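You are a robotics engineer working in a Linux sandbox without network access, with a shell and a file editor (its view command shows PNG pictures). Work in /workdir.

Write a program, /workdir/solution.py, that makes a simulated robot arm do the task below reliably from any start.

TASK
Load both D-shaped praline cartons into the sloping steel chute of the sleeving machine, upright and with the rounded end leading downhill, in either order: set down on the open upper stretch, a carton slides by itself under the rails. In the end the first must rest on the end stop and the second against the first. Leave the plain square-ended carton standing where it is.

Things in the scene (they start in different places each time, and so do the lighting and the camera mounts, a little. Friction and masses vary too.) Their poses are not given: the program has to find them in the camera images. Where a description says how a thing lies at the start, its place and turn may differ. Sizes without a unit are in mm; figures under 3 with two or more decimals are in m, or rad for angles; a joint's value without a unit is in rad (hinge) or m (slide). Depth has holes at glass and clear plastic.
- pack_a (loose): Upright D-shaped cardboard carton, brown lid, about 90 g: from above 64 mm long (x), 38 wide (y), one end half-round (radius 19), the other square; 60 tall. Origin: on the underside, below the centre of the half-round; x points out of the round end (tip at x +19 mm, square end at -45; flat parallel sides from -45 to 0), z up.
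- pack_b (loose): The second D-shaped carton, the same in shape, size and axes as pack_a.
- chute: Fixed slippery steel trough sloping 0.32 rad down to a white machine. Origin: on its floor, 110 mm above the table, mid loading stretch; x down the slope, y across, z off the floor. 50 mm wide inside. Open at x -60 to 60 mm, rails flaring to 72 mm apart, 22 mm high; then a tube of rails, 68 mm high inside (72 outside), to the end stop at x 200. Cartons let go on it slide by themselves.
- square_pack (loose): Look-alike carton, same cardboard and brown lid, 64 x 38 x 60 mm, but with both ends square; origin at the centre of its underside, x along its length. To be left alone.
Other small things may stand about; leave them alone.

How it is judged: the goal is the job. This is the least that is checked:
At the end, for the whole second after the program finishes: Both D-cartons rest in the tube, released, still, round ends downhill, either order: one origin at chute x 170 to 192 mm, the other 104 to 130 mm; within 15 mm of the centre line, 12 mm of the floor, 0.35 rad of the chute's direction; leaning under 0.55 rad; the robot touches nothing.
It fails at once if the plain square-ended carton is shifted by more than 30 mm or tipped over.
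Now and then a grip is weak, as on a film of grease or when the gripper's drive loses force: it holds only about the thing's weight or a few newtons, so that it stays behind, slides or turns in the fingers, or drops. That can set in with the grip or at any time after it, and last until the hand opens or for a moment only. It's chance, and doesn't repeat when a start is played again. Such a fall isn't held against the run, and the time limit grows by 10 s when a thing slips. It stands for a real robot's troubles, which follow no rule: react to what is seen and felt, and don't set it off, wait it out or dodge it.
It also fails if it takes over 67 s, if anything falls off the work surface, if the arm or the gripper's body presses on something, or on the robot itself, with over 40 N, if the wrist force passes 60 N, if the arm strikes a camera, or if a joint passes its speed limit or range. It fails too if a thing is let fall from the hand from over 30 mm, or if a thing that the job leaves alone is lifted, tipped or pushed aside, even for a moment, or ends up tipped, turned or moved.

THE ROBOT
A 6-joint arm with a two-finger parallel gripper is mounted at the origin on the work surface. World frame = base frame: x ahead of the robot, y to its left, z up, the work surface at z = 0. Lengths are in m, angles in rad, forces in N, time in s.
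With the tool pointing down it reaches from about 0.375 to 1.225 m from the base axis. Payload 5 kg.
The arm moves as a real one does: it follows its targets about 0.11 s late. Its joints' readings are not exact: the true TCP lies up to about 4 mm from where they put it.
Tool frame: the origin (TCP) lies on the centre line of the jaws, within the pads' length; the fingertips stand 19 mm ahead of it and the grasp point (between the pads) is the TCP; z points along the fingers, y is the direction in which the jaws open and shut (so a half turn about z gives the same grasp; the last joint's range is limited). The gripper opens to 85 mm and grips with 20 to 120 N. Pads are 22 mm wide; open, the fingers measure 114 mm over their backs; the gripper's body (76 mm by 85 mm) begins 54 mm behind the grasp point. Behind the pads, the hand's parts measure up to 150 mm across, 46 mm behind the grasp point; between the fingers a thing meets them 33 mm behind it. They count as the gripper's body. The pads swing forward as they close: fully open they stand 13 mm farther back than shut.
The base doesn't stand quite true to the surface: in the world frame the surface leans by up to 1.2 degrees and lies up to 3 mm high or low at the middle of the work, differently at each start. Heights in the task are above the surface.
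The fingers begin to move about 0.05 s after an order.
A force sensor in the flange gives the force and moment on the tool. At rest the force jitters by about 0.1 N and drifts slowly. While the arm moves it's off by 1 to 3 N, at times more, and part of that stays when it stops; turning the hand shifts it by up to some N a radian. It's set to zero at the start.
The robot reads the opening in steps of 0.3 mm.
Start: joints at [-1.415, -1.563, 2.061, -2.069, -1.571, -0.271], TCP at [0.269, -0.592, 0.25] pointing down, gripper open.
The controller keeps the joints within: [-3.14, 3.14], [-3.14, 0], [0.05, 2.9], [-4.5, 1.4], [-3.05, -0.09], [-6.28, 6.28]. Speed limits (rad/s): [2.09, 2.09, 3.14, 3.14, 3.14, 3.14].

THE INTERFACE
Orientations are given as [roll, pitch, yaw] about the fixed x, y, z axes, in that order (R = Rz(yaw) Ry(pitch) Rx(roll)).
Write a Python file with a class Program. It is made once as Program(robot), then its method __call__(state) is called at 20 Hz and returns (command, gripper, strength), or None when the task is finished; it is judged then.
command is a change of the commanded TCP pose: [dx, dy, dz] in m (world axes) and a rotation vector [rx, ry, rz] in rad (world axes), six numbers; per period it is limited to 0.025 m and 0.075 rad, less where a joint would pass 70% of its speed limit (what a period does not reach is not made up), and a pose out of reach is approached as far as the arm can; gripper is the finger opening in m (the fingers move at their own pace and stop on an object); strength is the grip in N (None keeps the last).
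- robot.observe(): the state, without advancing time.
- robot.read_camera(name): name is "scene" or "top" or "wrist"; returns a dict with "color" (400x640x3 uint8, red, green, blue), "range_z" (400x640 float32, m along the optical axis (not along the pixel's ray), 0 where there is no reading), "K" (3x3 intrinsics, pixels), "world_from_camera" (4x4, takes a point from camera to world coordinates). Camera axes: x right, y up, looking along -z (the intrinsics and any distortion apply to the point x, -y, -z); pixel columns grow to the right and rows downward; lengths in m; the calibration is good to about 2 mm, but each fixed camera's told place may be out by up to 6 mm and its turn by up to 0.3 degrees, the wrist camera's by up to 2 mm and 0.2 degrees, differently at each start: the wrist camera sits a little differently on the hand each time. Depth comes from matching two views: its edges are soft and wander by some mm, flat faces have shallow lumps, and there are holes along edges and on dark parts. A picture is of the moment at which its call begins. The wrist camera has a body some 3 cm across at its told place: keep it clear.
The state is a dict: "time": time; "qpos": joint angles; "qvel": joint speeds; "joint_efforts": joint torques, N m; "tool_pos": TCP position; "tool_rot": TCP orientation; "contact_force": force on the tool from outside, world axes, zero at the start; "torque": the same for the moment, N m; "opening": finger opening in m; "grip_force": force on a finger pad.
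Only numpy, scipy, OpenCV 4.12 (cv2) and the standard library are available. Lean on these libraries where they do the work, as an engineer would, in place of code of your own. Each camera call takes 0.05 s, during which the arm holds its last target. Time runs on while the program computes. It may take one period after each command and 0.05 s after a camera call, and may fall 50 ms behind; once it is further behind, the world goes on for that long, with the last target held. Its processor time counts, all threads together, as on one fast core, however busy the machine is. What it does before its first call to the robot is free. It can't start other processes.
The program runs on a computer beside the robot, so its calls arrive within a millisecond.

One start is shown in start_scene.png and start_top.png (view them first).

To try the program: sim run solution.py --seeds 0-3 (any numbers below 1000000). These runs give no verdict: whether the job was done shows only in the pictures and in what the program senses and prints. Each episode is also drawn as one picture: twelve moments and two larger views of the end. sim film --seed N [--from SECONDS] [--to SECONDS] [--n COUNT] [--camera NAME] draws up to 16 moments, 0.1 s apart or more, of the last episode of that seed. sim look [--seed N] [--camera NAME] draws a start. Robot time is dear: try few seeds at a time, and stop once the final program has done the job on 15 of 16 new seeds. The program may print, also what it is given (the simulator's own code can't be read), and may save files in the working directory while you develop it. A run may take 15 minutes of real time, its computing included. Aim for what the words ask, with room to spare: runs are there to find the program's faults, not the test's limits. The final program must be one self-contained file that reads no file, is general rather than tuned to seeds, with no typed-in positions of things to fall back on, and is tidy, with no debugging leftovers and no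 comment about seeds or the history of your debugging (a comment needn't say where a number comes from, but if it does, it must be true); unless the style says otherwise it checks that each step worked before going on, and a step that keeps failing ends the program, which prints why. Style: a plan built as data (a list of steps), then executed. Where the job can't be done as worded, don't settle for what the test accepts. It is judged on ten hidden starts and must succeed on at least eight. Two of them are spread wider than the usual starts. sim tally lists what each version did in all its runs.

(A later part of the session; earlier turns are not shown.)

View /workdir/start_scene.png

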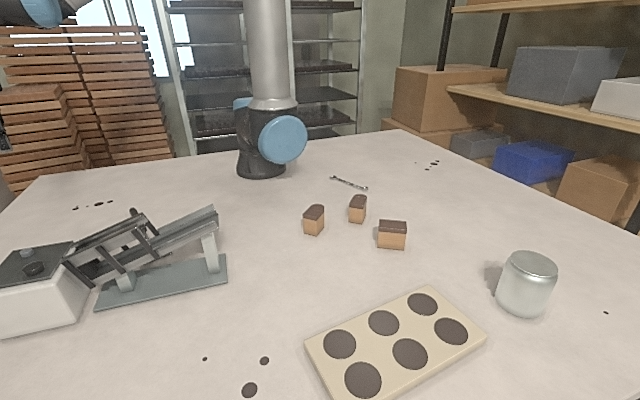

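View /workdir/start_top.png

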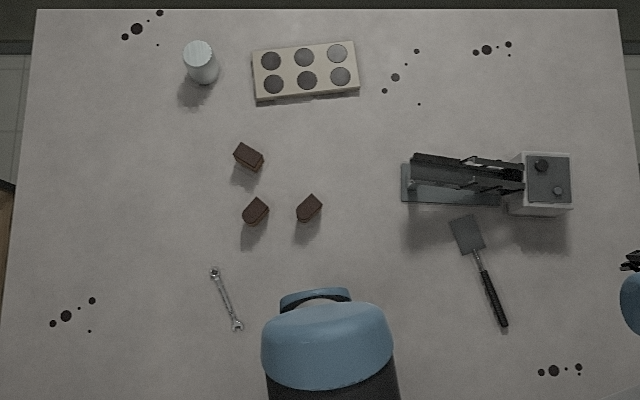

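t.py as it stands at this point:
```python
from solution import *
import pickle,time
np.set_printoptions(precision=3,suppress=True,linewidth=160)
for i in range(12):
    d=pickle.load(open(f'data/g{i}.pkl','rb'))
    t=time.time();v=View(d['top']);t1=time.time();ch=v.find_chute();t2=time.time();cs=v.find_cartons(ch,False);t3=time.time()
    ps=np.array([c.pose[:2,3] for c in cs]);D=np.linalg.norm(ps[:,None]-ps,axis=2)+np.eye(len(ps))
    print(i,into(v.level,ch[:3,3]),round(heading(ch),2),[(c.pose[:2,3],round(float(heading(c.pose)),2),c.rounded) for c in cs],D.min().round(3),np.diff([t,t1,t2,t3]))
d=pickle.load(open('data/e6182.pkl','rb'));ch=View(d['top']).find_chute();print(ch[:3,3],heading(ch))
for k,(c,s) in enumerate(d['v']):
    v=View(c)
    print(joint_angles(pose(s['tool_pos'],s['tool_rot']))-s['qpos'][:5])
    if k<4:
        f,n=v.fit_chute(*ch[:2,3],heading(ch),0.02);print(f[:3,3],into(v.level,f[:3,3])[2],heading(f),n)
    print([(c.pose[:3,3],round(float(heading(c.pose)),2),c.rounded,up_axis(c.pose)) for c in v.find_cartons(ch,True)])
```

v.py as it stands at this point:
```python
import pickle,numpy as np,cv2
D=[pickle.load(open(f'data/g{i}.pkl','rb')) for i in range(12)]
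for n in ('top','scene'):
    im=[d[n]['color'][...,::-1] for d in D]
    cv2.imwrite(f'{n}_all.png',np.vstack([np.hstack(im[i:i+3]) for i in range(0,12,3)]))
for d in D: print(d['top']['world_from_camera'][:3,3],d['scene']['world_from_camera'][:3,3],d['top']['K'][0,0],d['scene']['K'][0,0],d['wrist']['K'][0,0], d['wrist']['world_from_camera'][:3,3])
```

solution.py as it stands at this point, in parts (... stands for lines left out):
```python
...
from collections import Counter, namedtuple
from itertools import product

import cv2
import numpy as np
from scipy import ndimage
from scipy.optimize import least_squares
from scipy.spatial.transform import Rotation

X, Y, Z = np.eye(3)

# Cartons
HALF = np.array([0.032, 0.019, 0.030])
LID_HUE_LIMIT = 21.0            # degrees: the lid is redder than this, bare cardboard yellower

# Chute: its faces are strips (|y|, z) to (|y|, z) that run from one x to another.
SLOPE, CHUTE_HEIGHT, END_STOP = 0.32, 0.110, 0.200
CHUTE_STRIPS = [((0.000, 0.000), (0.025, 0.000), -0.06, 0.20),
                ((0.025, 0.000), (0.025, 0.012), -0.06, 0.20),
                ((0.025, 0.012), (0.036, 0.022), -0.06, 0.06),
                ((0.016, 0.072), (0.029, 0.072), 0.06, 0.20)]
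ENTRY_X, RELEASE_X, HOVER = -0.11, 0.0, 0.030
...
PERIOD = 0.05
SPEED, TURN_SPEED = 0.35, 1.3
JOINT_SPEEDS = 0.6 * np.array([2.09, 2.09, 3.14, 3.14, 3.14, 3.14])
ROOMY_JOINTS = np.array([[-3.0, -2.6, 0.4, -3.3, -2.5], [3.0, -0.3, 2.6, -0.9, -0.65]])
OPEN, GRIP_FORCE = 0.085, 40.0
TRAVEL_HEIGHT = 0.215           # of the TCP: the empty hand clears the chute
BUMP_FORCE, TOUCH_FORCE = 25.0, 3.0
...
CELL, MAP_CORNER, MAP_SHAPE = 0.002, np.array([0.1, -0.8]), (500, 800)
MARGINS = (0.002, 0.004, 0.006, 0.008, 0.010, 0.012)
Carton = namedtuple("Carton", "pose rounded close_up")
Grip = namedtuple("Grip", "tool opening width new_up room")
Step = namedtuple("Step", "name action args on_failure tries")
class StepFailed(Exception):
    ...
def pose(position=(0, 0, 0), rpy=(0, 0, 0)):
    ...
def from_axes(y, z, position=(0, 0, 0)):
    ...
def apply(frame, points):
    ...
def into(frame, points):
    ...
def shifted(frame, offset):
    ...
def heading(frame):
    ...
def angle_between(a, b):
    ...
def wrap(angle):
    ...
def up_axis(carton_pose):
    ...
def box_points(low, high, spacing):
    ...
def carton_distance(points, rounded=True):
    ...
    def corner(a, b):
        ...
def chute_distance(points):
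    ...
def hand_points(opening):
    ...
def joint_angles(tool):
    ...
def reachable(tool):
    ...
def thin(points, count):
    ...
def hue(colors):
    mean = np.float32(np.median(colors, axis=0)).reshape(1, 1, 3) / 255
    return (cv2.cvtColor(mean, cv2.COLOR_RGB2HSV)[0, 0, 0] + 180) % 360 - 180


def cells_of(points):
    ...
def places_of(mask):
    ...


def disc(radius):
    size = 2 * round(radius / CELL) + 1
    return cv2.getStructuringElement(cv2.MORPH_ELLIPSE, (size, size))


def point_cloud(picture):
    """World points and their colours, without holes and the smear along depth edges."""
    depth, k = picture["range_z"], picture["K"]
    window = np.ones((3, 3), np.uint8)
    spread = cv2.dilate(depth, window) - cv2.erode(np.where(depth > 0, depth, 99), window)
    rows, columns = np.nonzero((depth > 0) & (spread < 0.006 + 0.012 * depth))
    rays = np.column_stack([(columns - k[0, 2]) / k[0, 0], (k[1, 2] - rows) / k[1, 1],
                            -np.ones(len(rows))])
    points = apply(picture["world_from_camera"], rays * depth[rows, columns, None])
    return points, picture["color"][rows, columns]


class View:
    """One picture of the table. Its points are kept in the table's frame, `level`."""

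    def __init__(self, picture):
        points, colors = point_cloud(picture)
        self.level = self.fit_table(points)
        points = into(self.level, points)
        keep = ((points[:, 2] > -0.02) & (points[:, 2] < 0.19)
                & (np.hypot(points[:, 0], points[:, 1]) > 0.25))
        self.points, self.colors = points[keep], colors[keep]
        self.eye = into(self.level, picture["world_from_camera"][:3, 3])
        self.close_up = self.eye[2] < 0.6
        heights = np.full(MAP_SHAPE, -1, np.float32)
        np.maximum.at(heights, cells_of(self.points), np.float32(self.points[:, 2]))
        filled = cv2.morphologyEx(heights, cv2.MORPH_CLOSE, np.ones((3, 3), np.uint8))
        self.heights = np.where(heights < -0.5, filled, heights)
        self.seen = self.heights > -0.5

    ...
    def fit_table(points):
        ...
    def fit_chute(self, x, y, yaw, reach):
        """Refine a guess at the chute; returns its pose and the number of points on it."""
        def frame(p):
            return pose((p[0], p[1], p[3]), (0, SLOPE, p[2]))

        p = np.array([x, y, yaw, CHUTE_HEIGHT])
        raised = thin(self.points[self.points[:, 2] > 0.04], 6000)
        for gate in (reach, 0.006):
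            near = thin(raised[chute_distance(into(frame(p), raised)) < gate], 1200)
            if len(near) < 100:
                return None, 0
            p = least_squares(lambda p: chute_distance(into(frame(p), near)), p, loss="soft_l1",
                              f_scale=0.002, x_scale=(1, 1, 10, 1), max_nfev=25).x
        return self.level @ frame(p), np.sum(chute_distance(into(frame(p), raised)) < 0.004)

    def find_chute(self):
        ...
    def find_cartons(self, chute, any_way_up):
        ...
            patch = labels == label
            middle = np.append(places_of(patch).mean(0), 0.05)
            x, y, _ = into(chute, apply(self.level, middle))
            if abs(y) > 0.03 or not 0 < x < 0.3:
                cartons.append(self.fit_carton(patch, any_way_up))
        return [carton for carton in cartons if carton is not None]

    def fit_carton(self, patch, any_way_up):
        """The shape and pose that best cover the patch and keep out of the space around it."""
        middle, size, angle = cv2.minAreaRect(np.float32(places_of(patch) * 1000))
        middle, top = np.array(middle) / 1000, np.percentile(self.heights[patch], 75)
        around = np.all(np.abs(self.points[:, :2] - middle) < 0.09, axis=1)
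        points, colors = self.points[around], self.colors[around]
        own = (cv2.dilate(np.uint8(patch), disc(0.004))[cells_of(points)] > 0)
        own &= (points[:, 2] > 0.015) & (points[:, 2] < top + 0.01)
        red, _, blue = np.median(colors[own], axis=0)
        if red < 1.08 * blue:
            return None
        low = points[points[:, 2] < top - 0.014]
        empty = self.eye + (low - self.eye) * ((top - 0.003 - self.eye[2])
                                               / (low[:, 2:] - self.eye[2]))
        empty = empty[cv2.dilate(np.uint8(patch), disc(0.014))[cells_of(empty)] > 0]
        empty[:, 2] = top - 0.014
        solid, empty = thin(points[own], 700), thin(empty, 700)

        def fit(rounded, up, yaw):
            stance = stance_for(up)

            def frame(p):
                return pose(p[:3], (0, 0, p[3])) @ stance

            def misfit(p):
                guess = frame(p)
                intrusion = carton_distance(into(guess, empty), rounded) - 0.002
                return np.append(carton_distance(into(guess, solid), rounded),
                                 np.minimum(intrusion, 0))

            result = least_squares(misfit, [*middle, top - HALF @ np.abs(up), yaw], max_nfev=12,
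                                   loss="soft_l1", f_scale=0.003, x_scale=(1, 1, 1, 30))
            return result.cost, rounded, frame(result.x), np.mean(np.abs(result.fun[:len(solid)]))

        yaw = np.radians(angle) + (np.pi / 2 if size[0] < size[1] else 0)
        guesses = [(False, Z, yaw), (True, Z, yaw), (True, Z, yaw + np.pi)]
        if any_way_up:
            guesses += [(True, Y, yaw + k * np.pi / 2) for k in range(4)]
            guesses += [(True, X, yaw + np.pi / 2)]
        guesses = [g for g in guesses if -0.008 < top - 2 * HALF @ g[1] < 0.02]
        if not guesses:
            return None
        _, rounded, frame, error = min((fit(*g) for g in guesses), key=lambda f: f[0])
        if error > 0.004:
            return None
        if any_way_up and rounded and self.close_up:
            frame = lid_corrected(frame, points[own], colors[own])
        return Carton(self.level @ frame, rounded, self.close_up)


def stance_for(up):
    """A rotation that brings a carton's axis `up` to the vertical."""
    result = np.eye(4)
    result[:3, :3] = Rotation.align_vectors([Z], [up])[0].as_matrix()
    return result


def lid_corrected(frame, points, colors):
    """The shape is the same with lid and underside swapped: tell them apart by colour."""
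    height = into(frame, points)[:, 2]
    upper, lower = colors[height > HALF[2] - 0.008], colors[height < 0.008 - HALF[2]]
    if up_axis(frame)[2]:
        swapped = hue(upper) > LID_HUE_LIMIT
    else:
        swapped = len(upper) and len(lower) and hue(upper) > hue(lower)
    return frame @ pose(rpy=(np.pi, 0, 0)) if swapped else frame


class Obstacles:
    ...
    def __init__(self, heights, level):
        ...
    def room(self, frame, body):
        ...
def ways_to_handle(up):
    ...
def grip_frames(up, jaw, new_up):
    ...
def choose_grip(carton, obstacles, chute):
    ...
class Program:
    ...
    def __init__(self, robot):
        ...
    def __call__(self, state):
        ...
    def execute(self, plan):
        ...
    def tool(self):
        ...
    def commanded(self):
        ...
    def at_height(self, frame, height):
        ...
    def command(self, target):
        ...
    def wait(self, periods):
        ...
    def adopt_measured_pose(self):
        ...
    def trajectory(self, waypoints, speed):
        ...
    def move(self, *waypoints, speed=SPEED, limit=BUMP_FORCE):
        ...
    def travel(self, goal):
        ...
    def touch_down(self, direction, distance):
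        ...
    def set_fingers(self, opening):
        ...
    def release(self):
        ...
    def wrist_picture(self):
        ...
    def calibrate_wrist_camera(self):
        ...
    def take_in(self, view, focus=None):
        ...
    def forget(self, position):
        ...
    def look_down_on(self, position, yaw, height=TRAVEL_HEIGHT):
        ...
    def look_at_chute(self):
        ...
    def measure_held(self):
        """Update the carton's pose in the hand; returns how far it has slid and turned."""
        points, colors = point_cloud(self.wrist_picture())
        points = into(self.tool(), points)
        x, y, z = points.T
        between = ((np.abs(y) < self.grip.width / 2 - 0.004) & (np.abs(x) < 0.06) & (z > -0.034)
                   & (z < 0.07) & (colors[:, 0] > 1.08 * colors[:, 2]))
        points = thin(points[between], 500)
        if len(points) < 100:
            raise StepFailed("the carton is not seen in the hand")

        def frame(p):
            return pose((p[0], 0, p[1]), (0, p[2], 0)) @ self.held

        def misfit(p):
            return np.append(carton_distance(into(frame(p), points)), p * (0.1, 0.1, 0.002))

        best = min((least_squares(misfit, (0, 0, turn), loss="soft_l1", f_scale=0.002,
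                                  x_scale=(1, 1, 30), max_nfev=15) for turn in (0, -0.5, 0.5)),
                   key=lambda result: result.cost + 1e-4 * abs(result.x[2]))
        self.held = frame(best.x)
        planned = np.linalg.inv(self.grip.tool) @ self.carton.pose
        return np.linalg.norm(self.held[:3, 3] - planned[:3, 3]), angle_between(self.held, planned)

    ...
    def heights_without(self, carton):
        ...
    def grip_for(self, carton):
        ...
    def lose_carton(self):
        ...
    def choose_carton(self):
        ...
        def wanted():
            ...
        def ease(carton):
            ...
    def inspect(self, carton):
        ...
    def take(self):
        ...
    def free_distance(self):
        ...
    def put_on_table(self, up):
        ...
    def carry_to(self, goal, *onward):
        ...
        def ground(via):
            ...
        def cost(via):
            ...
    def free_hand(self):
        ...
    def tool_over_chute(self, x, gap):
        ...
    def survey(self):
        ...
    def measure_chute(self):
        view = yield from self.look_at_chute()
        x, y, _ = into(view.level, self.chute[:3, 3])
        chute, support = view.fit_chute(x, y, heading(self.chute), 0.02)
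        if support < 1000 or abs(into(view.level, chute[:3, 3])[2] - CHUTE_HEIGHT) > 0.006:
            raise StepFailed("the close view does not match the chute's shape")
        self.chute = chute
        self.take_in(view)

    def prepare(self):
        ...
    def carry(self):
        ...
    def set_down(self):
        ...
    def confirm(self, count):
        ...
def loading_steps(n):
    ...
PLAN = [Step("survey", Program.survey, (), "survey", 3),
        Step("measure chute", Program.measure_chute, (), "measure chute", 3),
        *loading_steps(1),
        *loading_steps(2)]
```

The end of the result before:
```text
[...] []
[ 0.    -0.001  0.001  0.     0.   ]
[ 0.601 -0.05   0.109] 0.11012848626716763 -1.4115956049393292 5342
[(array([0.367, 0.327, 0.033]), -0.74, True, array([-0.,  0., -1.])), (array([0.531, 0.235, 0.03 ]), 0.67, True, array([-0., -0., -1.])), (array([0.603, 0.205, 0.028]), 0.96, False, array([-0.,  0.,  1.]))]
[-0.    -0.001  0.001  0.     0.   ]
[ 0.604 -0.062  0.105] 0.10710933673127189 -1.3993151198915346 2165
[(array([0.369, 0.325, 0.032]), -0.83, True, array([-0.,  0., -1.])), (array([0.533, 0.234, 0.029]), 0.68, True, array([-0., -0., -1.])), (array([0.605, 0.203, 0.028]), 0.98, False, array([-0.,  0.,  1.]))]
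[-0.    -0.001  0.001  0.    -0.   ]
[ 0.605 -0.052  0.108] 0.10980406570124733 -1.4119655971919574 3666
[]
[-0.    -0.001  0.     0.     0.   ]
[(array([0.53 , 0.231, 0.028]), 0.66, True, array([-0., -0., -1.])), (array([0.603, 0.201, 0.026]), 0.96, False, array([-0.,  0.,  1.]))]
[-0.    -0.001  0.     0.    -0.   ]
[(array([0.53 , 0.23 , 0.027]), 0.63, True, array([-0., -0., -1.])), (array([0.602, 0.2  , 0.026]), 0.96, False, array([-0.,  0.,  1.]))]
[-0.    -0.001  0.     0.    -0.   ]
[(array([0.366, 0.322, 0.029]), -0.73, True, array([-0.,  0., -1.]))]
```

```bash
cd /workdir; cat > t2.py <<'E'
import solution as S
from solution import *
import pickle,time
np.set_printoptions(precision=3,suppress=True,linewidth=160)
d=pickle.load(open('data/e6182.pkl','rb'));ch=View(d['top']).find_chute()
def rep(v,cs):
    o=[]
    for c in cs:
        p=into(c.pose,apply(v.level,v.points));m=carton_distance(p,False)<0.004
        f=lambda k:(np.median(v.colors[k],0).astype(int).tolist(),int(hue(v.colors[k]))) if k.sum()>10 else None
        o.append((f(m&(p[:,2]>0.027)),f(m&(p[:,2]<0.01)&(p[:,2]>-0.02))))
    print(o)
for k,(c,s) in enumerate(d['v']):
    v=View(c);rep(v,v.find_cartons(ch,False))
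for i in range(12):
    d=pickle.load(open(f'data/g{i}.pkl','rb'));v=View(d['top']);ch=v.find_chute();cs=v.find_cartons(ch,False);rep(v,cs)
d=pickle.load(open('data/e6182.pkl','rb'))
cv2.imwrite('a.png',np.hstack([cv2.resize(d['v'][k][0]['color'][y:y+200,x:x+200,::-1],None,fx=3,fy=3) for k,y,x in((1,180,270),(2,90,0),(4,140,230))]))
E
python3 t2.py
```

View /workdir/a.png

```text
[]
[(([101, 88, 79], 24), ([91, 75, 60], 29)), (([106, 95, 86], 26), ([86, 71, 58], 27)), (([94, 81, 73], 22), ([85, 71, 58], 28))]
[(([101, 86, 78], 20), ([92, 74, 57], 29)), (([147, 138, 129], 29), ([92, 76, 61], 29)), (([116, 105, 97], 25), ([88, 75, 61], 31))]
[]
[(([78, 66, 58], 23), ([78, 63, 50], 27)), (([76, 63, 55], 22), None)]
[(([78, 66, 58], 23), None), (([68, 57, 50], 23), None)]
[(([75, 63, 55], 23), None)]
[(([83, 71, 64], 22), ([71, 62, 53], 29)), (([73, 60, 54], 18), None), (([72, 60, 53], 22), ([94, 87, 77], 35))]
[(([78, 68, 62], 22), ([62, 55, 47], 32)), (([68, 57, 52], 20), None), (([89, 81, 76], 23), ([54, 47, 37], 35))]
[(([59, 50, 46], 18), None), (([54, 44, 40], 17), None), (([58, 49, 44], 21), ([59, 54, 50], 26))]
[(([70, 58, 52], 19), None), (([68, 57, 51], 21), None), (([66, 54, 47], 22), ([89, 80, 68], 34))]
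[(([67, 55, 49], 19), ([89, 77, 68], 25)), (([66, 54, 49], 17), ([92, 82, 74], 26)), (([53, 45, 40], 23), ([71, 63, 56], 27))]
[(([63, 53, 48], 19), None), (([67, 56, 52], 15), ([54, 48, 39], 35)), (([71, 60, 55], 18), ([59, 52, 44], 29))]
[(([55, 45, 40], 19), None), (([63, 53, 48], 19), ([68, 60, 49], 35)), (([56, 46, 41], 19), ([68, 61, 50], 37))]
[(([67, 59, 55], 19), ([123, 122, 117], 49)), (([65, 58, 54], 21), None), (([65, 58, 54], 21), ([86, 81, 75], 32))]
[(([40, 33, 28], 24), None), (([50, 41, 37], 18), None), (([53, 44, 40], 18), None)]
[(([76, 63, 56], 20), ([77, 68, 58], 32)), (([69, 57, 51], 19), ([67, 58, 48], 32)), (([68, 56, 49], 22), ([84, 75, 67], 28))]
[(([75, 66, 61], 21), None), (([70, 61, 57], 18), ([102, 97, 92], 29)), (([71, 62, 57], 21), None)]
[(([63, 51, 44], 22), ([104, 96, 85], 34)), (([52, 43, 37], 23), None), (([66, 55, 49], 21), None)]
```

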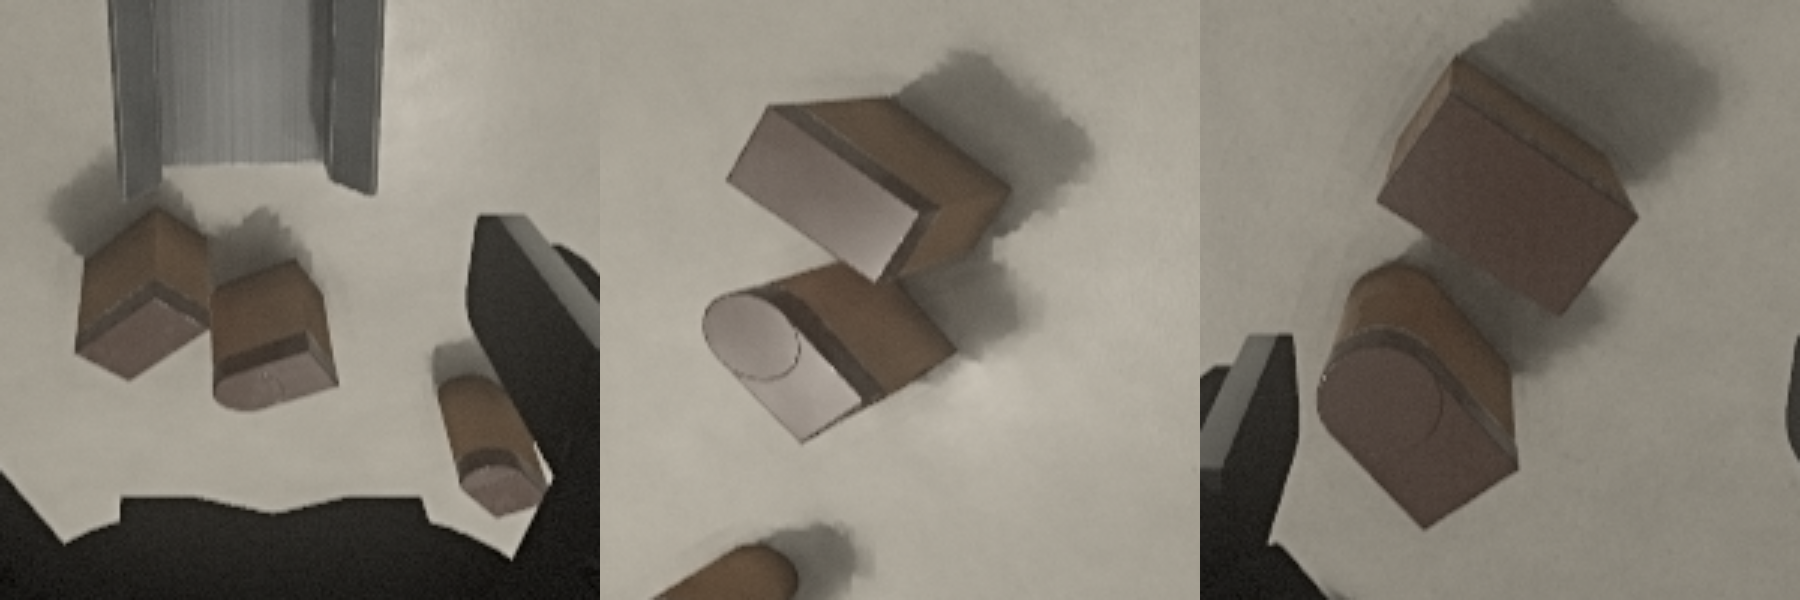

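```bash
cd /workdir; python3 - <<'E'
s=open('solution.py').read()
def R(a,b):
    global s
    assert s.count(a)==1,a
    s=s.replace(a,b)
R('LID_HUE_LIMIT = 21.0 ','LID_HUE_LIMIT = 18.0 ')
R('''    mean = np.float32(np.median(colors, axis=0)).reshape(1, 1, 3) / 255
''','''    mean = np.float32(colors.mean(axis=0)).reshape(1, 1, 3)
''')
R('''        self.points, self.colors = points[keep], colors[keep]
''','''        white = np.median(thin(colors[np.abs(points[:, 2]) < 0.004], 3000), axis=0)
        self.points, self.colors = points[keep], colors[keep] / white
''')
R('''"""One picture of the table. Its points are kept in the table's frame, `level`."""''','''"""One picture: points in the table's frame `level`, colours relative to the table's."""''')
R('''        red, _, blue = np.median(colors[own], axis=0)
        if red < 1.08 * blue:
''','''        red, green, _ = colors[own].mean(axis=0)
        if red < 1.01 * green:
''')
R('''            p = least_squares(lambda p: chute_distance(into(frame(p), near)), p, loss="soft_l1",
                              f_scale=0.002, x_scale=(1, 1, 10, 1), max_nfev=25).x
''','''            p = least_squares(misfit, p, args=(near,), loss="soft_l1", f_scale=0.002,
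                              x_scale=(1, 1, 10), max_nfev=25).x
''')
R('''            return pose((p[0], p[1], p[3]), (0, SLOPE, p[2]))

        p = np.array([x, y, yaw, CHUTE_HEIGHT])
''','''            return pose((p[0], p[1], CHUTE_HEIGHT), (0, SLOPE, p[2]))

        def misfit(p, points):
            return chute_distance(into(frame(p), points))

        p = np.array([x, y, yaw])
''')
R('raised[chute_distance(into(frame(p), raised)) < gate]','raised[misfit(p, raised) < gate]')
R('np.sum(chute_distance(into(frame(p), raised)) < 0.004)','np.sum(misfit(p, raised) < 0.004)')
R(' or abs(into(view.level, chute[:3, 3])[2] - CHUTE_HEIGHT) > 0.006:',':')
R('''        _, rounded, frame, error = min((fit(*g) for g in guesses), key=lambda f: f[0])
''','''        fits = [fit(*guess) for guess in guesses]
        cost, rounded, frame, error = min(fits, key=lambda f: f[0])
        print(np.array([f[0] for f in fits])/cost, error)#DBG
''')
R('''        points, colors = point_cloud(self.wrist_picture())
        points = into(self.tool(), points)
''','''        points, _ = point_cloud(self.wrist_picture())
        points = into(self.tool(), points[into(self.level, points)[:, 2] > 0.008])
''')
R('''(z < 0.07) & (colors[:, 0] > 1.08 * colors[:, 2]))''','''(z < 0.055))''')
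R('''abs(wrap(heading(tool) - heading(chute))) if new_up is not None else \\
                        abs''','abs')
open('solution.py','w').write(s)
E
OMP_NUM_THREADS=1 python3 t.py; sed -i 's/np.median(v.colors\[k\],0).astype(int).tolist()/np.median(v.colors[k],0).round(2).tolist()/' t2.py; python3 t2.py | grep '(('
```

```text
[1.077 1.053 1.   ] 0.0017568370624403108
[1.038 1.    1.043] 0.001921437274338013
[1.086 1.    1.014] 0.0018124825146305465
0 [ 0.606 -0.103  0.11 ] -1.48 [(array([0.372, 0.329]), -2.88, True), (array([0.427, 0.069]), 2.47, True), (array([0.532, 0.207]), 1.66, True)] 0.174 [0.064 0.067 0.089]
[1.061 1.    1.007] 0.00195603198362684
[1.061 1.032 1.   ] 0.0020458114198616513
[1.11  1.008 1.   ] 0.0023120076398830663
1 [ 0.577 -0.197  0.11 ] -1.51 [(array([0.426, 0.338]), 0.16, True), (array([0.437, 0.076]), -1.58, True), (array([0.552, 0.326]), -1.74, True)] 0.127 [0.059 0.066 0.088]
[1.052 1.    1.022] 0.0018086336159138339
[1.043 1.    1.011] 0.0018724468925235627
[1.07  1.055 1.   ] 0.0019428281739696206
2 [ 0.636 -0.169  0.11 ] -1.41 [(array([0.462, 0.256]), 2.89, True), (array([0.478, 0.1  ]), 2.11, True), (array([0.579, 0.207]), -0.51, True)] 0.127 [0.055 0.081 0.091]
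[1.087 1.    1.025] 0.0019813920394433655
[1.023 1.    1.014] 0.0019163364845713516
[1.1   1.    1.039] 0.0019600806509083453
3 [ 0.66  -0.209  0.11 ] -1.31 [(array([0.425, 0.247]), 2.99, True), (array([0.441, 0.067]), 2.11, True), (array([0.599, 0.306]), 0.83, True)] 0.181 [0.048 0.065 0.091]
[1.028 1.029 1.   ] 0.0021300917912116597
[1.07  1.    1.094] 0.0019149363772967237
[1.056 1.011 1.   ] 0.0020236646001426327
4 [ 0.644 -0.139  0.11 ] -1.67 [(array([0.431, 0.312]), -0.61, True), (array([0.485, 0.22 ]), 1.59, True), (array([0.51 , 0.023]), -2.33, True)] 0.106 [0.048 0.068 0.087]
[1.089 1.    1.093] 0.0017384541841844242
[1.081 1.    1.055] 0.002084205004441069
[1.061 1.048 1.   ] 0.0017742454051322535
5 [ 0.673 -0.182  0.11 ] -1.41 [(array([0.356, 0.28 ]), 2.88, True), (array([0.505, 0.129]), 0.52, True), (array([0.558, 0.231]), -0.26, True)] 0.114 [0.045 0.067 0.093]
[1.091 1.128 1.   ] 0.0018230471624630542
[1.066 1.    1.002] 0.0018853596421862257
[1.    1.044 1.061] 0.0019002707250255955
6 [ 0.679 -0.03   0.11 ] -1.71 [(array([ 0.459, -0.014]), -0.8, True), (array([0.468, 0.399]), 2.23, True), (array([0.613, 0.22 ]), 0.83, False)] 0.23 [0.049 0.064 0.084]
[1.047 1.    1.015] 0.0018860196673460942
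[1.028 1.035 1.   ] 0.0020167590076077342
[1.096 1.    1.098] 0.0017941649647641403
7 [ 0.476 -0.17   0.11 ] -1.66 [(array([0.367, 0.282]), 2.86, True), (array([0.46 , 0.106]), -1.99, True), (array([0.569, 0.141]), 2.42, True)] 0.115 [0.044 0.081 0.088]
[1.068 1.001 1.   ] 0.001850741477024898
[1.038 1.023 1.   ] 0.0018179547217336011
[1.066 1.008 1.   ] 0.0019282259293792329
8 [ 0.535 -0.081  0.11 ] -1.42 [(array([0.395, 0.272]), -1.19, True), (array([0.48 , 0.168]), 3.08, True), (array([0.489, 0.067]), -0.06, True)] 0.101 [0.044 0.075 0.086]
[1.084 1.053 1.   ] 0.0018885287770427502
[1.056 1.    1.053] 0.0022454489150980426
[1.009 1.    1.052] 0.0018216879540002729
9 [ 0.609 -0.059  0.11 ] -1.4 [(array([0.376, 0.324]), -0.75, True), (array([0.54 , 0.234]), 0.66, True), (array([0.612, 0.201]), 0.97, True)] 0.08 [0.047 0.069 0.086]
[1.03  1.005 1.   ] 0.002006275898713837
[1.07  1.014 1.   ] 0.0020512446102950786
[1.074 1.001 1.   ] 0.0020171754208306372
10 [ 0.556 -0.121  0.11 ] -1.79 [(array([0.376, 0.265]), -0.19, True), (array([0.431, 0.059]), -1.86, True), (array([0.516, 0.319]), -2.93, True)] 0.15 [0.045 0.062 0.096]
[1.094 1.041 1.   ] 0.0018889178693028174
[1.091 1.    1.066] 0.0020645618674325684
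[1.056 1.046 1.   ] 0.002140102352652584
11 [ 0.616 -0.224  0.11 ] -1.33 [(array([0.436, 0.281]), -0.87, True), (array([0.485, 0.141]), 2.34, True), (array([ 0.548, -0.002]), -0.62, True)] 0.148 [0.045 0.063 0.089]
[ 0.612 -0.058  0.107] -1.4083461720826436
[-0.    -0.001  0.001  0.     0.   ]
[ 0.601 -0.05   0.108] 0.11 -1.4094680973398503 4384
[]
[ 0.    -0.001  0.001  0.     0.   ]
[ 0.601 -0.051  0.109] 0.11000000000000004 -1.411284475141855 5342
[ 2.767  2.767  1.    11.817] 0.0006925408631759412
[ 1.098  1.     2.092 19.75 ] 0.0005969720194569201
[ 1.     1.474  4.759 36.371] 0.0005009698605974824
[(array([0.367, 0.327, 0.033]), -0.74, True, array([-0., -0.,  1.])), (array([0.531, 0.235, 0.03 ]), 0.67, True, array([-0.,  0.,  1.])), (array([0.603, 0.205, 0.028]), 0.96, False, array([-0.,  0.,  1.]))]
[-0.    -0.001  0.001  0.     0.   ]
[ 0.602 -0.053  0.108] 0.10999999999999995 -1.4063407183968055 2357
[ 2.876  2.86   1.    20.356] 0.0007013385270072325
[ 1.245  1.     1.401 27.871] 0.0006679221502676213
[1.    1.718 2.335 6.571] 0.0005954843404355837
[(array([0.369, 0.325, 0.032]), -0.83, True, array([-0., -0.,  1.])), (array([0.533, 0.234, 0.029]), 0.68, True, array([-0.,  0.,  1.])), (array([0.605, 0.203, 0.028]), 0.98, False, array([-0.,  0.,  1.]))]
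[-0.    -0.001  0.001  0.    -0.   ]
[ 0.605 -0.052  0.108] 0.11000000000000001 -1.4138983602240565 3663
[]
[-0.    -0.001  0.     0.     0.   ]
[ 2.863  1.     3.083 20.607] 0.0004398752521353317
[ 1.     1.432  1.26  13.503] 0.0004893940144926468
[(array([0.53 , 0.231, 0.028]), 0.66, True, array([-0.,  0.,  1.])), (array([0.603, 0.201, 0.026]), 0.96, False, array([-0.,  0.,  1.]))]
[-0.    -0.001  0.     0.    -0.   ]
[ 1.19   1.     1.332 13.759] 0.0005193365895607068
[ 1.     1.248  1.09  10.415] 0.0005722741290018679
[(array([0.53 , 0.23 , 0.027]), 0.63, True, array([-0.,  0.,  1.])), (array([0.602, 0.2  , 0.026]), 0.96, False, array([-0.,  0.,  1.]))]
[-0.    -0.001  0.     0.    -0.   ]
[ 1.369  1.438  1.    12.316] 0.0005344647409085059
[(array([0.366, 0.322, 0.029]), -0.73, True, array([-0., -0.,  1.]))]
[(([0.67, 0.6, 0.59], 8), ([0.6, 0.51, 0.45], 26)), (([0.7, 0.65, 0.64], 7), ([0.57, 0.49, 0.43], 24)), (([0.62, 0.55, 0.54], 11), ([0.56, 0.49, 0.43], 26))]
[(([0.64, 0.57, 0.56], 7), ([0.59, 0.49, 0.41], 26)), (([0.94, 0.91, 0.93], -33), ([0.59, 0.5, 0.44], 23)), (([0.74, 0.69, 0.7], -6), ([0.56, 0.49, 0.44], 25))]
[(([0.55, 0.48, 0.46], 11), ([0.55, 0.46, 0.4], 24)), (([0.54, 0.46, 0.44], 12), None)]
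[(([0.54, 0.47, 0.46], 12), None), (([0.47, 0.41, 0.39], 12), None)]
[(([0.54, 0.47, 0.45], 12), None)]
[(([0.59, 0.51, 0.48], 12), ([0.51, 0.45, 0.4], 26)), (([0.52, 0.43, 0.41], 12), None), (([0.51, 0.43, 0.4], 14), ([0.67, 0.63, 0.58], 24))]
[(([0.6, 0.52, 0.5], 11), ([0.48, 0.43, 0.38], 28)), (([0.52, 0.44, 0.42], 13), None), (([0.68, 0.62, 0.61], 9), ([0.42, 0.36, 0.3], 28))]
[(([0.49, 0.42, 0.39], 17), None), (([0.45, 0.37, 0.34], 17), None), (([0.48, 0.41, 0.37], 17), ([0.49, 0.45, 0.42], 25))]
[(([0.5, 0.41, 0.38], 17), None), (([0.48, 0.4, 0.37], 17), None), (([0.47, 0.38, 0.34], 16), ([0.63, 0.56, 0.49], 25))]
[(([0.48, 0.4, 0.37], 18), ([0.64, 0.57, 0.52], 27)), (([0.47, 0.4, 0.37], 18), ([0.66, 0.6, 0.56], 27)), (([0.38, 0.33, 0.3], 18), ([0.51, 0.46, 0.42], 27))]
[(([0.48, 0.4, 0.38], 12), None), (([0.51, 0.42, 0.41], 12), ([0.41, 0.36, 0.31], 28)), (([0.54, 0.45, 0.43], 13), ([0.45, 0.39, 0.35], 29))]
[(([0.44, 0.36, 0.33], 14), None), (([0.51, 0.42, 0.4], 14), ([0.55, 0.48, 0.4], 29)), (([0.45, 0.37, 0.34], 15), ([0.55, 0.49, 0.42], 30))]
[(([0.55, 0.48, 0.46], 16), ([1.01, 0.99, 0.98], 22)), (([0.53, 0.47, 0.45], 15), None), (([0.53, 0.47, 0.45], 15), ([0.7, 0.66, 0.62], 26))]
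[(([0.32, 0.26, 0.24], 13), None), (([0.4, 0.33, 0.31], 13), None), (([0.42, 0.35, 0.34], 12), None)]
[(([0.56, 0.46, 0.44], 11), ([0.57, 0.5, 0.46], 23)), (([0.51, 0.42, 0.4], 11), ([0.5, 0.43, 0.38], 27)), (([0.5, 0.41, 0.39], 12), ([0.62, 0.55, 0.53], 23))]
[(([0.61, 0.55, 0.53], 14), None), (([0.57, 0.5, 0.49], 14), ([0.84, 0.8, 0.79], 15)), (([0.58, 0.51, 0.49], 15), None)]
[(([0.43, 0.35, 0.32], 16), ([0.72, 0.67, 0.62], 27)), (([0.36, 0.3, 0.27], 16), None), (([0.46, 0.38, 0.36], 15), None)]
```

```bash
cd /workdir; python3 - <<'E'
s=open('solution.py').read()
def R(a,b):
    global s
    assert s.count(a)==1,a
    s=s.replace(a,b)
def B(a,b,new):
    global s
    i=s.index(a);j=s.index(b,i);s=s[:i]+new+s[j:]
R('LID_HUE_LIMIT = 18.0 ','LID_HUE_LIMIT = 20.0 ')
B('def point_cloud','class View','''def point_cloud(picture):
    """World points, without holes and the smear along depth edges, and their pixels' mask."""
    depth, k = picture["range_z"], picture["K"]
    window = np.ones((3, 3), np.uint8)
    spread = cv2.dilate(depth, window) - cv2.erode(np.where(depth > 0, depth, 99), window)
    valid = (depth > 0) & (spread < 0.006 + 0.012 * depth)
    points = pixel_rays(k, *np.nonzero(valid)) * depth[valid][:, None]
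    return apply(picture["world_from_camera"], points), valid


def pixel_rays(k, rows, columns):
    return np.column_stack([(columns - k[0, 2]) / k[0, 0], (k[1, 2] - rows) / k[1, 1],
                            -np.ones(len(rows))])


''')
B('        points, colors = point_cloud(picture)','        heights = np.full','''        points, valid = point_cloud(picture)
        self.level = self.fit_table(points)
        self.camera, self.k = np.linalg.inv(self.level) @ picture["world_from_camera"], picture["K"]
        self.close_up = self.camera[2, 3] < 0.6
        points, colors = into(self.level, points), picture["color"][valid]
        white = np.median(thin(colors[np.abs(points[:, 2]) < 0.004], 3000), axis=0)
        self.image = np.float32(picture["color"] / white)
        self.point_image = np.full(self.image.shape, np.nan, np.float32)
        self.point_image[valid] = points
        keep = ((points[:, 2] > -0.02) & (points[:, 2] < 0.19)
                & (np.hypot(points[:, 0], points[:, 1]) > 0.25))
        self.points, self.colors = points[keep], colors[keep] / white
''')
B('    def fit_carton','        yaw = np.radians','''    def silhouette(self, footprint, centre, top):
        """Sight lines around a carton, as points at three heights, and how far each is on it."""
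        x, y, z = into(self.camera, centre)
        column, row = self.k[0, 2] - self.k[0, 0] * x / z, self.k[1, 2] + self.k[1, 1] * y / z
        pixel = -z / self.k[0, 0]
        rows, columns = np.ogrid[:self.image.shape[0], :self.image.shape[1]]
        rows, columns = np.nonzero((rows - row) ** 2 + (columns - column) ** 2 < (0.06 / pixel) ** 2)
        eye, rays = self.camera[:3, 3], pixel_rays(self.k, rows, columns) @ self.camera[:3, :3].T
        lines = np.array([eye + rays * (height - eye[2]) / rays[:, 2:]
                          for height in (top - 0.002, top / 2, 0.002)])
        color, hit = self.image[rows, columns], self.point_image[rows, columns]
        raised = hit[:, 2] > 0.015
        own = raised & (footprint[cells_of(np.nan_to_num(hit))] > 0) & (hit[:, 2] < top + 0.01)
        cover = np.clip((color[:, 0] / (color[:, 1] + 1e-3) - 1.03) / 0.08, 0, 1)
        cover[own & (hit[:, 2] > top - 0.004)] = 1
        rim = cv2.dilate(footprint, disc(0.008)) > cv2.erode(footprint, disc(0.016))
        use = np.any([rim[cells_of(line)] for line in lines], axis=0) & (own | ~raised)
        use = thin(np.nonzero(use)[0], 1500)
        return lines[:, use], cover[use], pixel

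    def fit_carton(self, patch, any_way_up):
        """The shape and pose that best match a plateau's depth points and colour silhouette."""
        middle, size, angle = cv2.minAreaRect(np.float32(places_of(patch) * 1000))
        middle, top = np.array(middle) / 1000, np.percentile(self.heights[patch], 60)
        footprint = cv2.dilate(np.uint8(patch), disc(0.004))
        own = np.nonzero(np.abs(self.points[:, 2] - top + 0.015) < 0.023)[0]
        own = own[footprint[cells_of(self.points[own])] > 0]
        points, colors = self.points[own], self.colors[own]
        red, green, _ = colors.mean(axis=0)
        if red < 1.01 * green:
            return None
        solid = thin(points, 400)
        lines, cover, pixel = self.silhouette(footprint, np.append(middle, top / 2), top)

        def fit(rounded, up, yaw):
            stance = stance_for(up)

            def frame(p):
                return pose(p[:3], (0, 0, p[3])) @ stance

            def misfit(p):
                guess = frame(p)
                miss = carton_distance(into(guess, lines.reshape(-1, 3)), rounded)
                expected = expit(-miss.reshape(3, -1).min(axis=0) / (0.6 * pixel))
                return np.append(carton_distance(into(guess, solid), rounded) / (5 * pixel),
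                                 expected - cover)

            result = least_squares(misfit, [*middle, top - HALF @ np.abs(up), yaw], max_nfev=10,
                                   loss="soft_l1", x_scale=(1, 1, 1, 30), ftol=1e-3)
            error = np.abs(carton_distance(into(frame(result.x), solid), rounded)).mean()
            return result.cost, rounded, frame(result.x), error

''')
R("points[own], colors[own])\n        return","points, colors)\n        return")
R("from scipy.spatial.transform import Rotation\n","from scipy.spatial.transform import Rotation\nfrom scipy.special import expit\n")
open('solution.py','w').write(s)
E
OMP_NUM_THREADS=1 python3 t.py
```

```text
[1.448 1.602 1.   ] 0.001898484515902571
[1.    1.284 1.345] 0.0020877414257306744
[1.348 1.    1.39 ] 0.0018412214936396906
0 [ 0.606 -0.103  0.11 ] -1.48 [(array([0.369, 0.329]), -2.74, True), (array([0.429, 0.065]), 2.39, False), (array([0.531, 0.21 ]), 1.79, True)] 0.178 [0.07  0.069 0.087]
[1.385 1.422 1.   ] 0.0020073612897161036
[1.    1.259 1.143] 0.0021520403344251374
[1.376 1.347 1.   ] 0.0025883676471699976
1 [ 0.577 -0.197  0.11 ] -1.51 [(array([0.423, 0.336]), -2.9, True), (array([0.437, 0.075]), 1.61, False), (array([0.55 , 0.323]), -1.64, True)] 0.127 [0.063 0.058 0.079]
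[1.391 1.    1.434] 0.0018739838635477397
[1.428 1.421 1.   ] 0.002068617712918038
[1.    1.402 1.381] 0.0019800164039008978
2 [ 0.636 -0.169  0.11 ] -1.41 [(array([0.458, 0.258]), 2.87, True), (array([0.479, 0.095]), -1.15, True), (array([0.579, 0.207]), 2.64, False)] 0.131 [0.048 0.058 0.076]
[1.    1.438 1.402] 0.002174299109813259
[1.312 1.    1.408] 0.002015201924039835
[1.152 1.    1.309] 0.0022276450832151642
3 [ 0.66  -0.209  0.11 ] -1.31 [(array([0.428, 0.245]), 3.02, False), (array([0.44, 0.07]), 2.25, True), (array([0.597, 0.308]), 0.75, True)] 0.176 [0.044 0.056 0.088]
[1.    1.192 1.176] 0.0022790235550755444
[1.575 1.    1.562] 0.002221403737404667
[1.53  1.541 1.   ] 0.0021413178981912083
4 [ 0.644 -0.139  0.11 ] -1.67 [(array([0.427, 0.315]), 2.53, False), (array([0.486, 0.216]), 1.54, True), (array([0.508, 0.024]), -2.35, True)] 0.115 [0.048 0.066 0.084]
[1.335 1.    1.458] 0.0019548463722303035
[1.529 1.548 1.   ] 0.0022537488017247195
[1.    1.353 1.313] 0.0020118031542448954
5 [ 0.673 -0.182  0.11 ] -1.41 [(array([0.353, 0.277]), 2.95, True), (array([0.503, 0.125]), -2.51, True), (array([0.555, 0.234]), 2.91, False)] 0.121 [0.046 0.066 0.089]
[1.384 1.562 1.   ] 0.002118712693981881
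[1.323 1.    1.294] 0.002087858663023062
[1.    1.489 1.596] 0.002051723969248312
6 [ 0.679 -0.03   0.11 ] -1.71 [(array([ 0.455, -0.014]), -0.75, True), (array([0.467, 0.405]), 2.13, True), (array([0.612, 0.222]), 0.87, False)] 0.233 [0.047 0.059 0.082]
[1.466 1.391 1.   ] 0.0020620872960226675
[1.033 1.03  1.   ] 0.002159123272198849
[1.664 1.    1.426] 0.0022150257777759762
7 [ 0.476 -0.17   0.11 ] -1.66 [(array([0.368, 0.284]), -0.22, True), (array([0.46, 0.11]), -1.91, True), (array([0.567, 0.138]), 2.54, True)] 0.111 [0.05  0.086 0.086]
[1.28  1.469 1.   ] 0.0019001100446031254
[1.241 1.401 1.   ] 0.0018860192740890026
[1.    1.254 1.23 ] 0.0021310159023609243
8 [ 0.535 -0.081  0.11 ] -1.42 [(array([0.394, 0.273]), -1.13, True), (array([0.478, 0.169]), -2.99, True), (array([0.488, 0.062]), 3.08, False)] 0.107 [0.046 0.073 0.081]
[1.188 1.402 1.   ] 0.0019256296827756892
[1.141 1.    1.288] 0.0024283205873522106
[1.    1.466 1.608] 0.0018840973661728223
9 [ 0.609 -0.059  0.11 ] -1.4 [(array([0.378, 0.323]), -0.79, True), (array([0.542, 0.231]), 0.69, True), (array([0.614, 0.201]), 0.97, False)] 0.078 [0.05  0.065 0.085]
[1.607 1.492 1.   ] 0.002043160143544957
[1.091 1.023 1.   ] 0.0021775192529210983
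[1.368 1.    1.501] 0.0022620061608292262
10 [ 0.556 -0.121  0.11 ] -1.79 [(array([0.381, 0.265]), -0.28, True), (array([0.43 , 0.056]), -1.7, True), (array([0.521, 0.322]), 0.49, True)] 0.151 [0.049 0.057 0.1  ]
[1.    1.242 1.244] 0.0020203283457336132
[1.373 1.    1.555] 0.002232151989351715
[1.314 1.506 1.   ] 0.0023113370012754837
11 [ 0.616 -0.224  0.11 ] -1.33 [(array([0.435, 0.283]), 2.42, False), (array([0.48 , 0.145]), 2.44, True), (array([ 0.547, -0.004]), -0.59, True)] 0.146 [0.049 0.062 0.083]
[ 0.612 -0.058  0.107] -1.4083461720826436
[-0.    -0.001  0.001  0.     0.   ]
[ 0.601 -0.05   0.108] 0.11 -1.4094680973398503 4384
[]
[ 0.    -0.001  0.001  0.     0.   ]
[ 0.601 -0.051  0.109] 0.11000000000000004 -1.411284475141855 5342
[1.035 1.167 1.    2.721] 0.0007181826560726178
[1.    1.101 1.322 4.412] 0.0007860821082596418
[1.    1.171 1.273 2.816] 0.0005746006135954189
[(array([0.367, 0.327, 0.033]), -0.78, True, array([-0., -0.,  1.])), (array([0.531, 0.234, 0.03 ]), 0.61, False, array([-0.,  0.,  1.])), (array([0.603, 0.205, 0.028]), 0.93, False, array([-0.,  0.,  1.]))]
[-0.    -0.001  0.001  0.     0.   ]
[ 0.602 -0.053  0.108] 0.10999999999999995 -1.4063407183968055 2357
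[ 1.612  1.812  1.    12.274] 0.0007139769693675641
[1.223 1.    1.299 9.115] 0.0007072105042137365
[1.    1.403 1.418 5.772] 0.000652369861996687
[(array([0.369, 0.324, 0.032]), -0.78, True, array([-0., -0.,  1.])), (array([0.532, 0.233, 0.029]), 0.67, True, array([-0.,  0.,  1.])), (array([0.604, 0.202, 0.028]), 0.96, False, array([-0.,  0.,  1.]))]
[-0.    -0.001  0.001  0.    -0.   ]
[ 0.605 -0.052  0.108] 0.11000000000000001 -1.4138983602240565 3663
[]
[-0.    -0.001  0.     0.     0.   ]
[ 1.53   1.     2.075 14.834] 0.0004896325008386992
[ 1.     2.341  2.551 32.206] 0.0004597509764592897
[(array([0.529, 0.231, 0.028]), 0.66, True, array([-0.,  0.,  1.])), (array([0.602, 0.201, 0.026]), 0.97, False, array([-0.,  0.,  1.]))]
[-0.    -0.001  0.     0.    -0.   ]
[ 2.04   1.     2.648 29.58 ] 0.000559103704738322
[ 1.     2.575  2.013 36.269] 0.000598134806142539
[(array([0.529, 0.23 , 0.027]), 0.65, True, array([-0.,  0.,  1.])), (array([0.602, 0.2  , 0.026]), 0.97, False, array([-0.,  0.,  1.]))]
[-0.    -0.001  0.     0.    -0.   ]
[ 1.838  2.622  1.    28.21 ] 0.0005424953237109317
[(array([0.365, 0.321, 0.029]), -0.77, True, array([-0., -0.,  1.]))]
```

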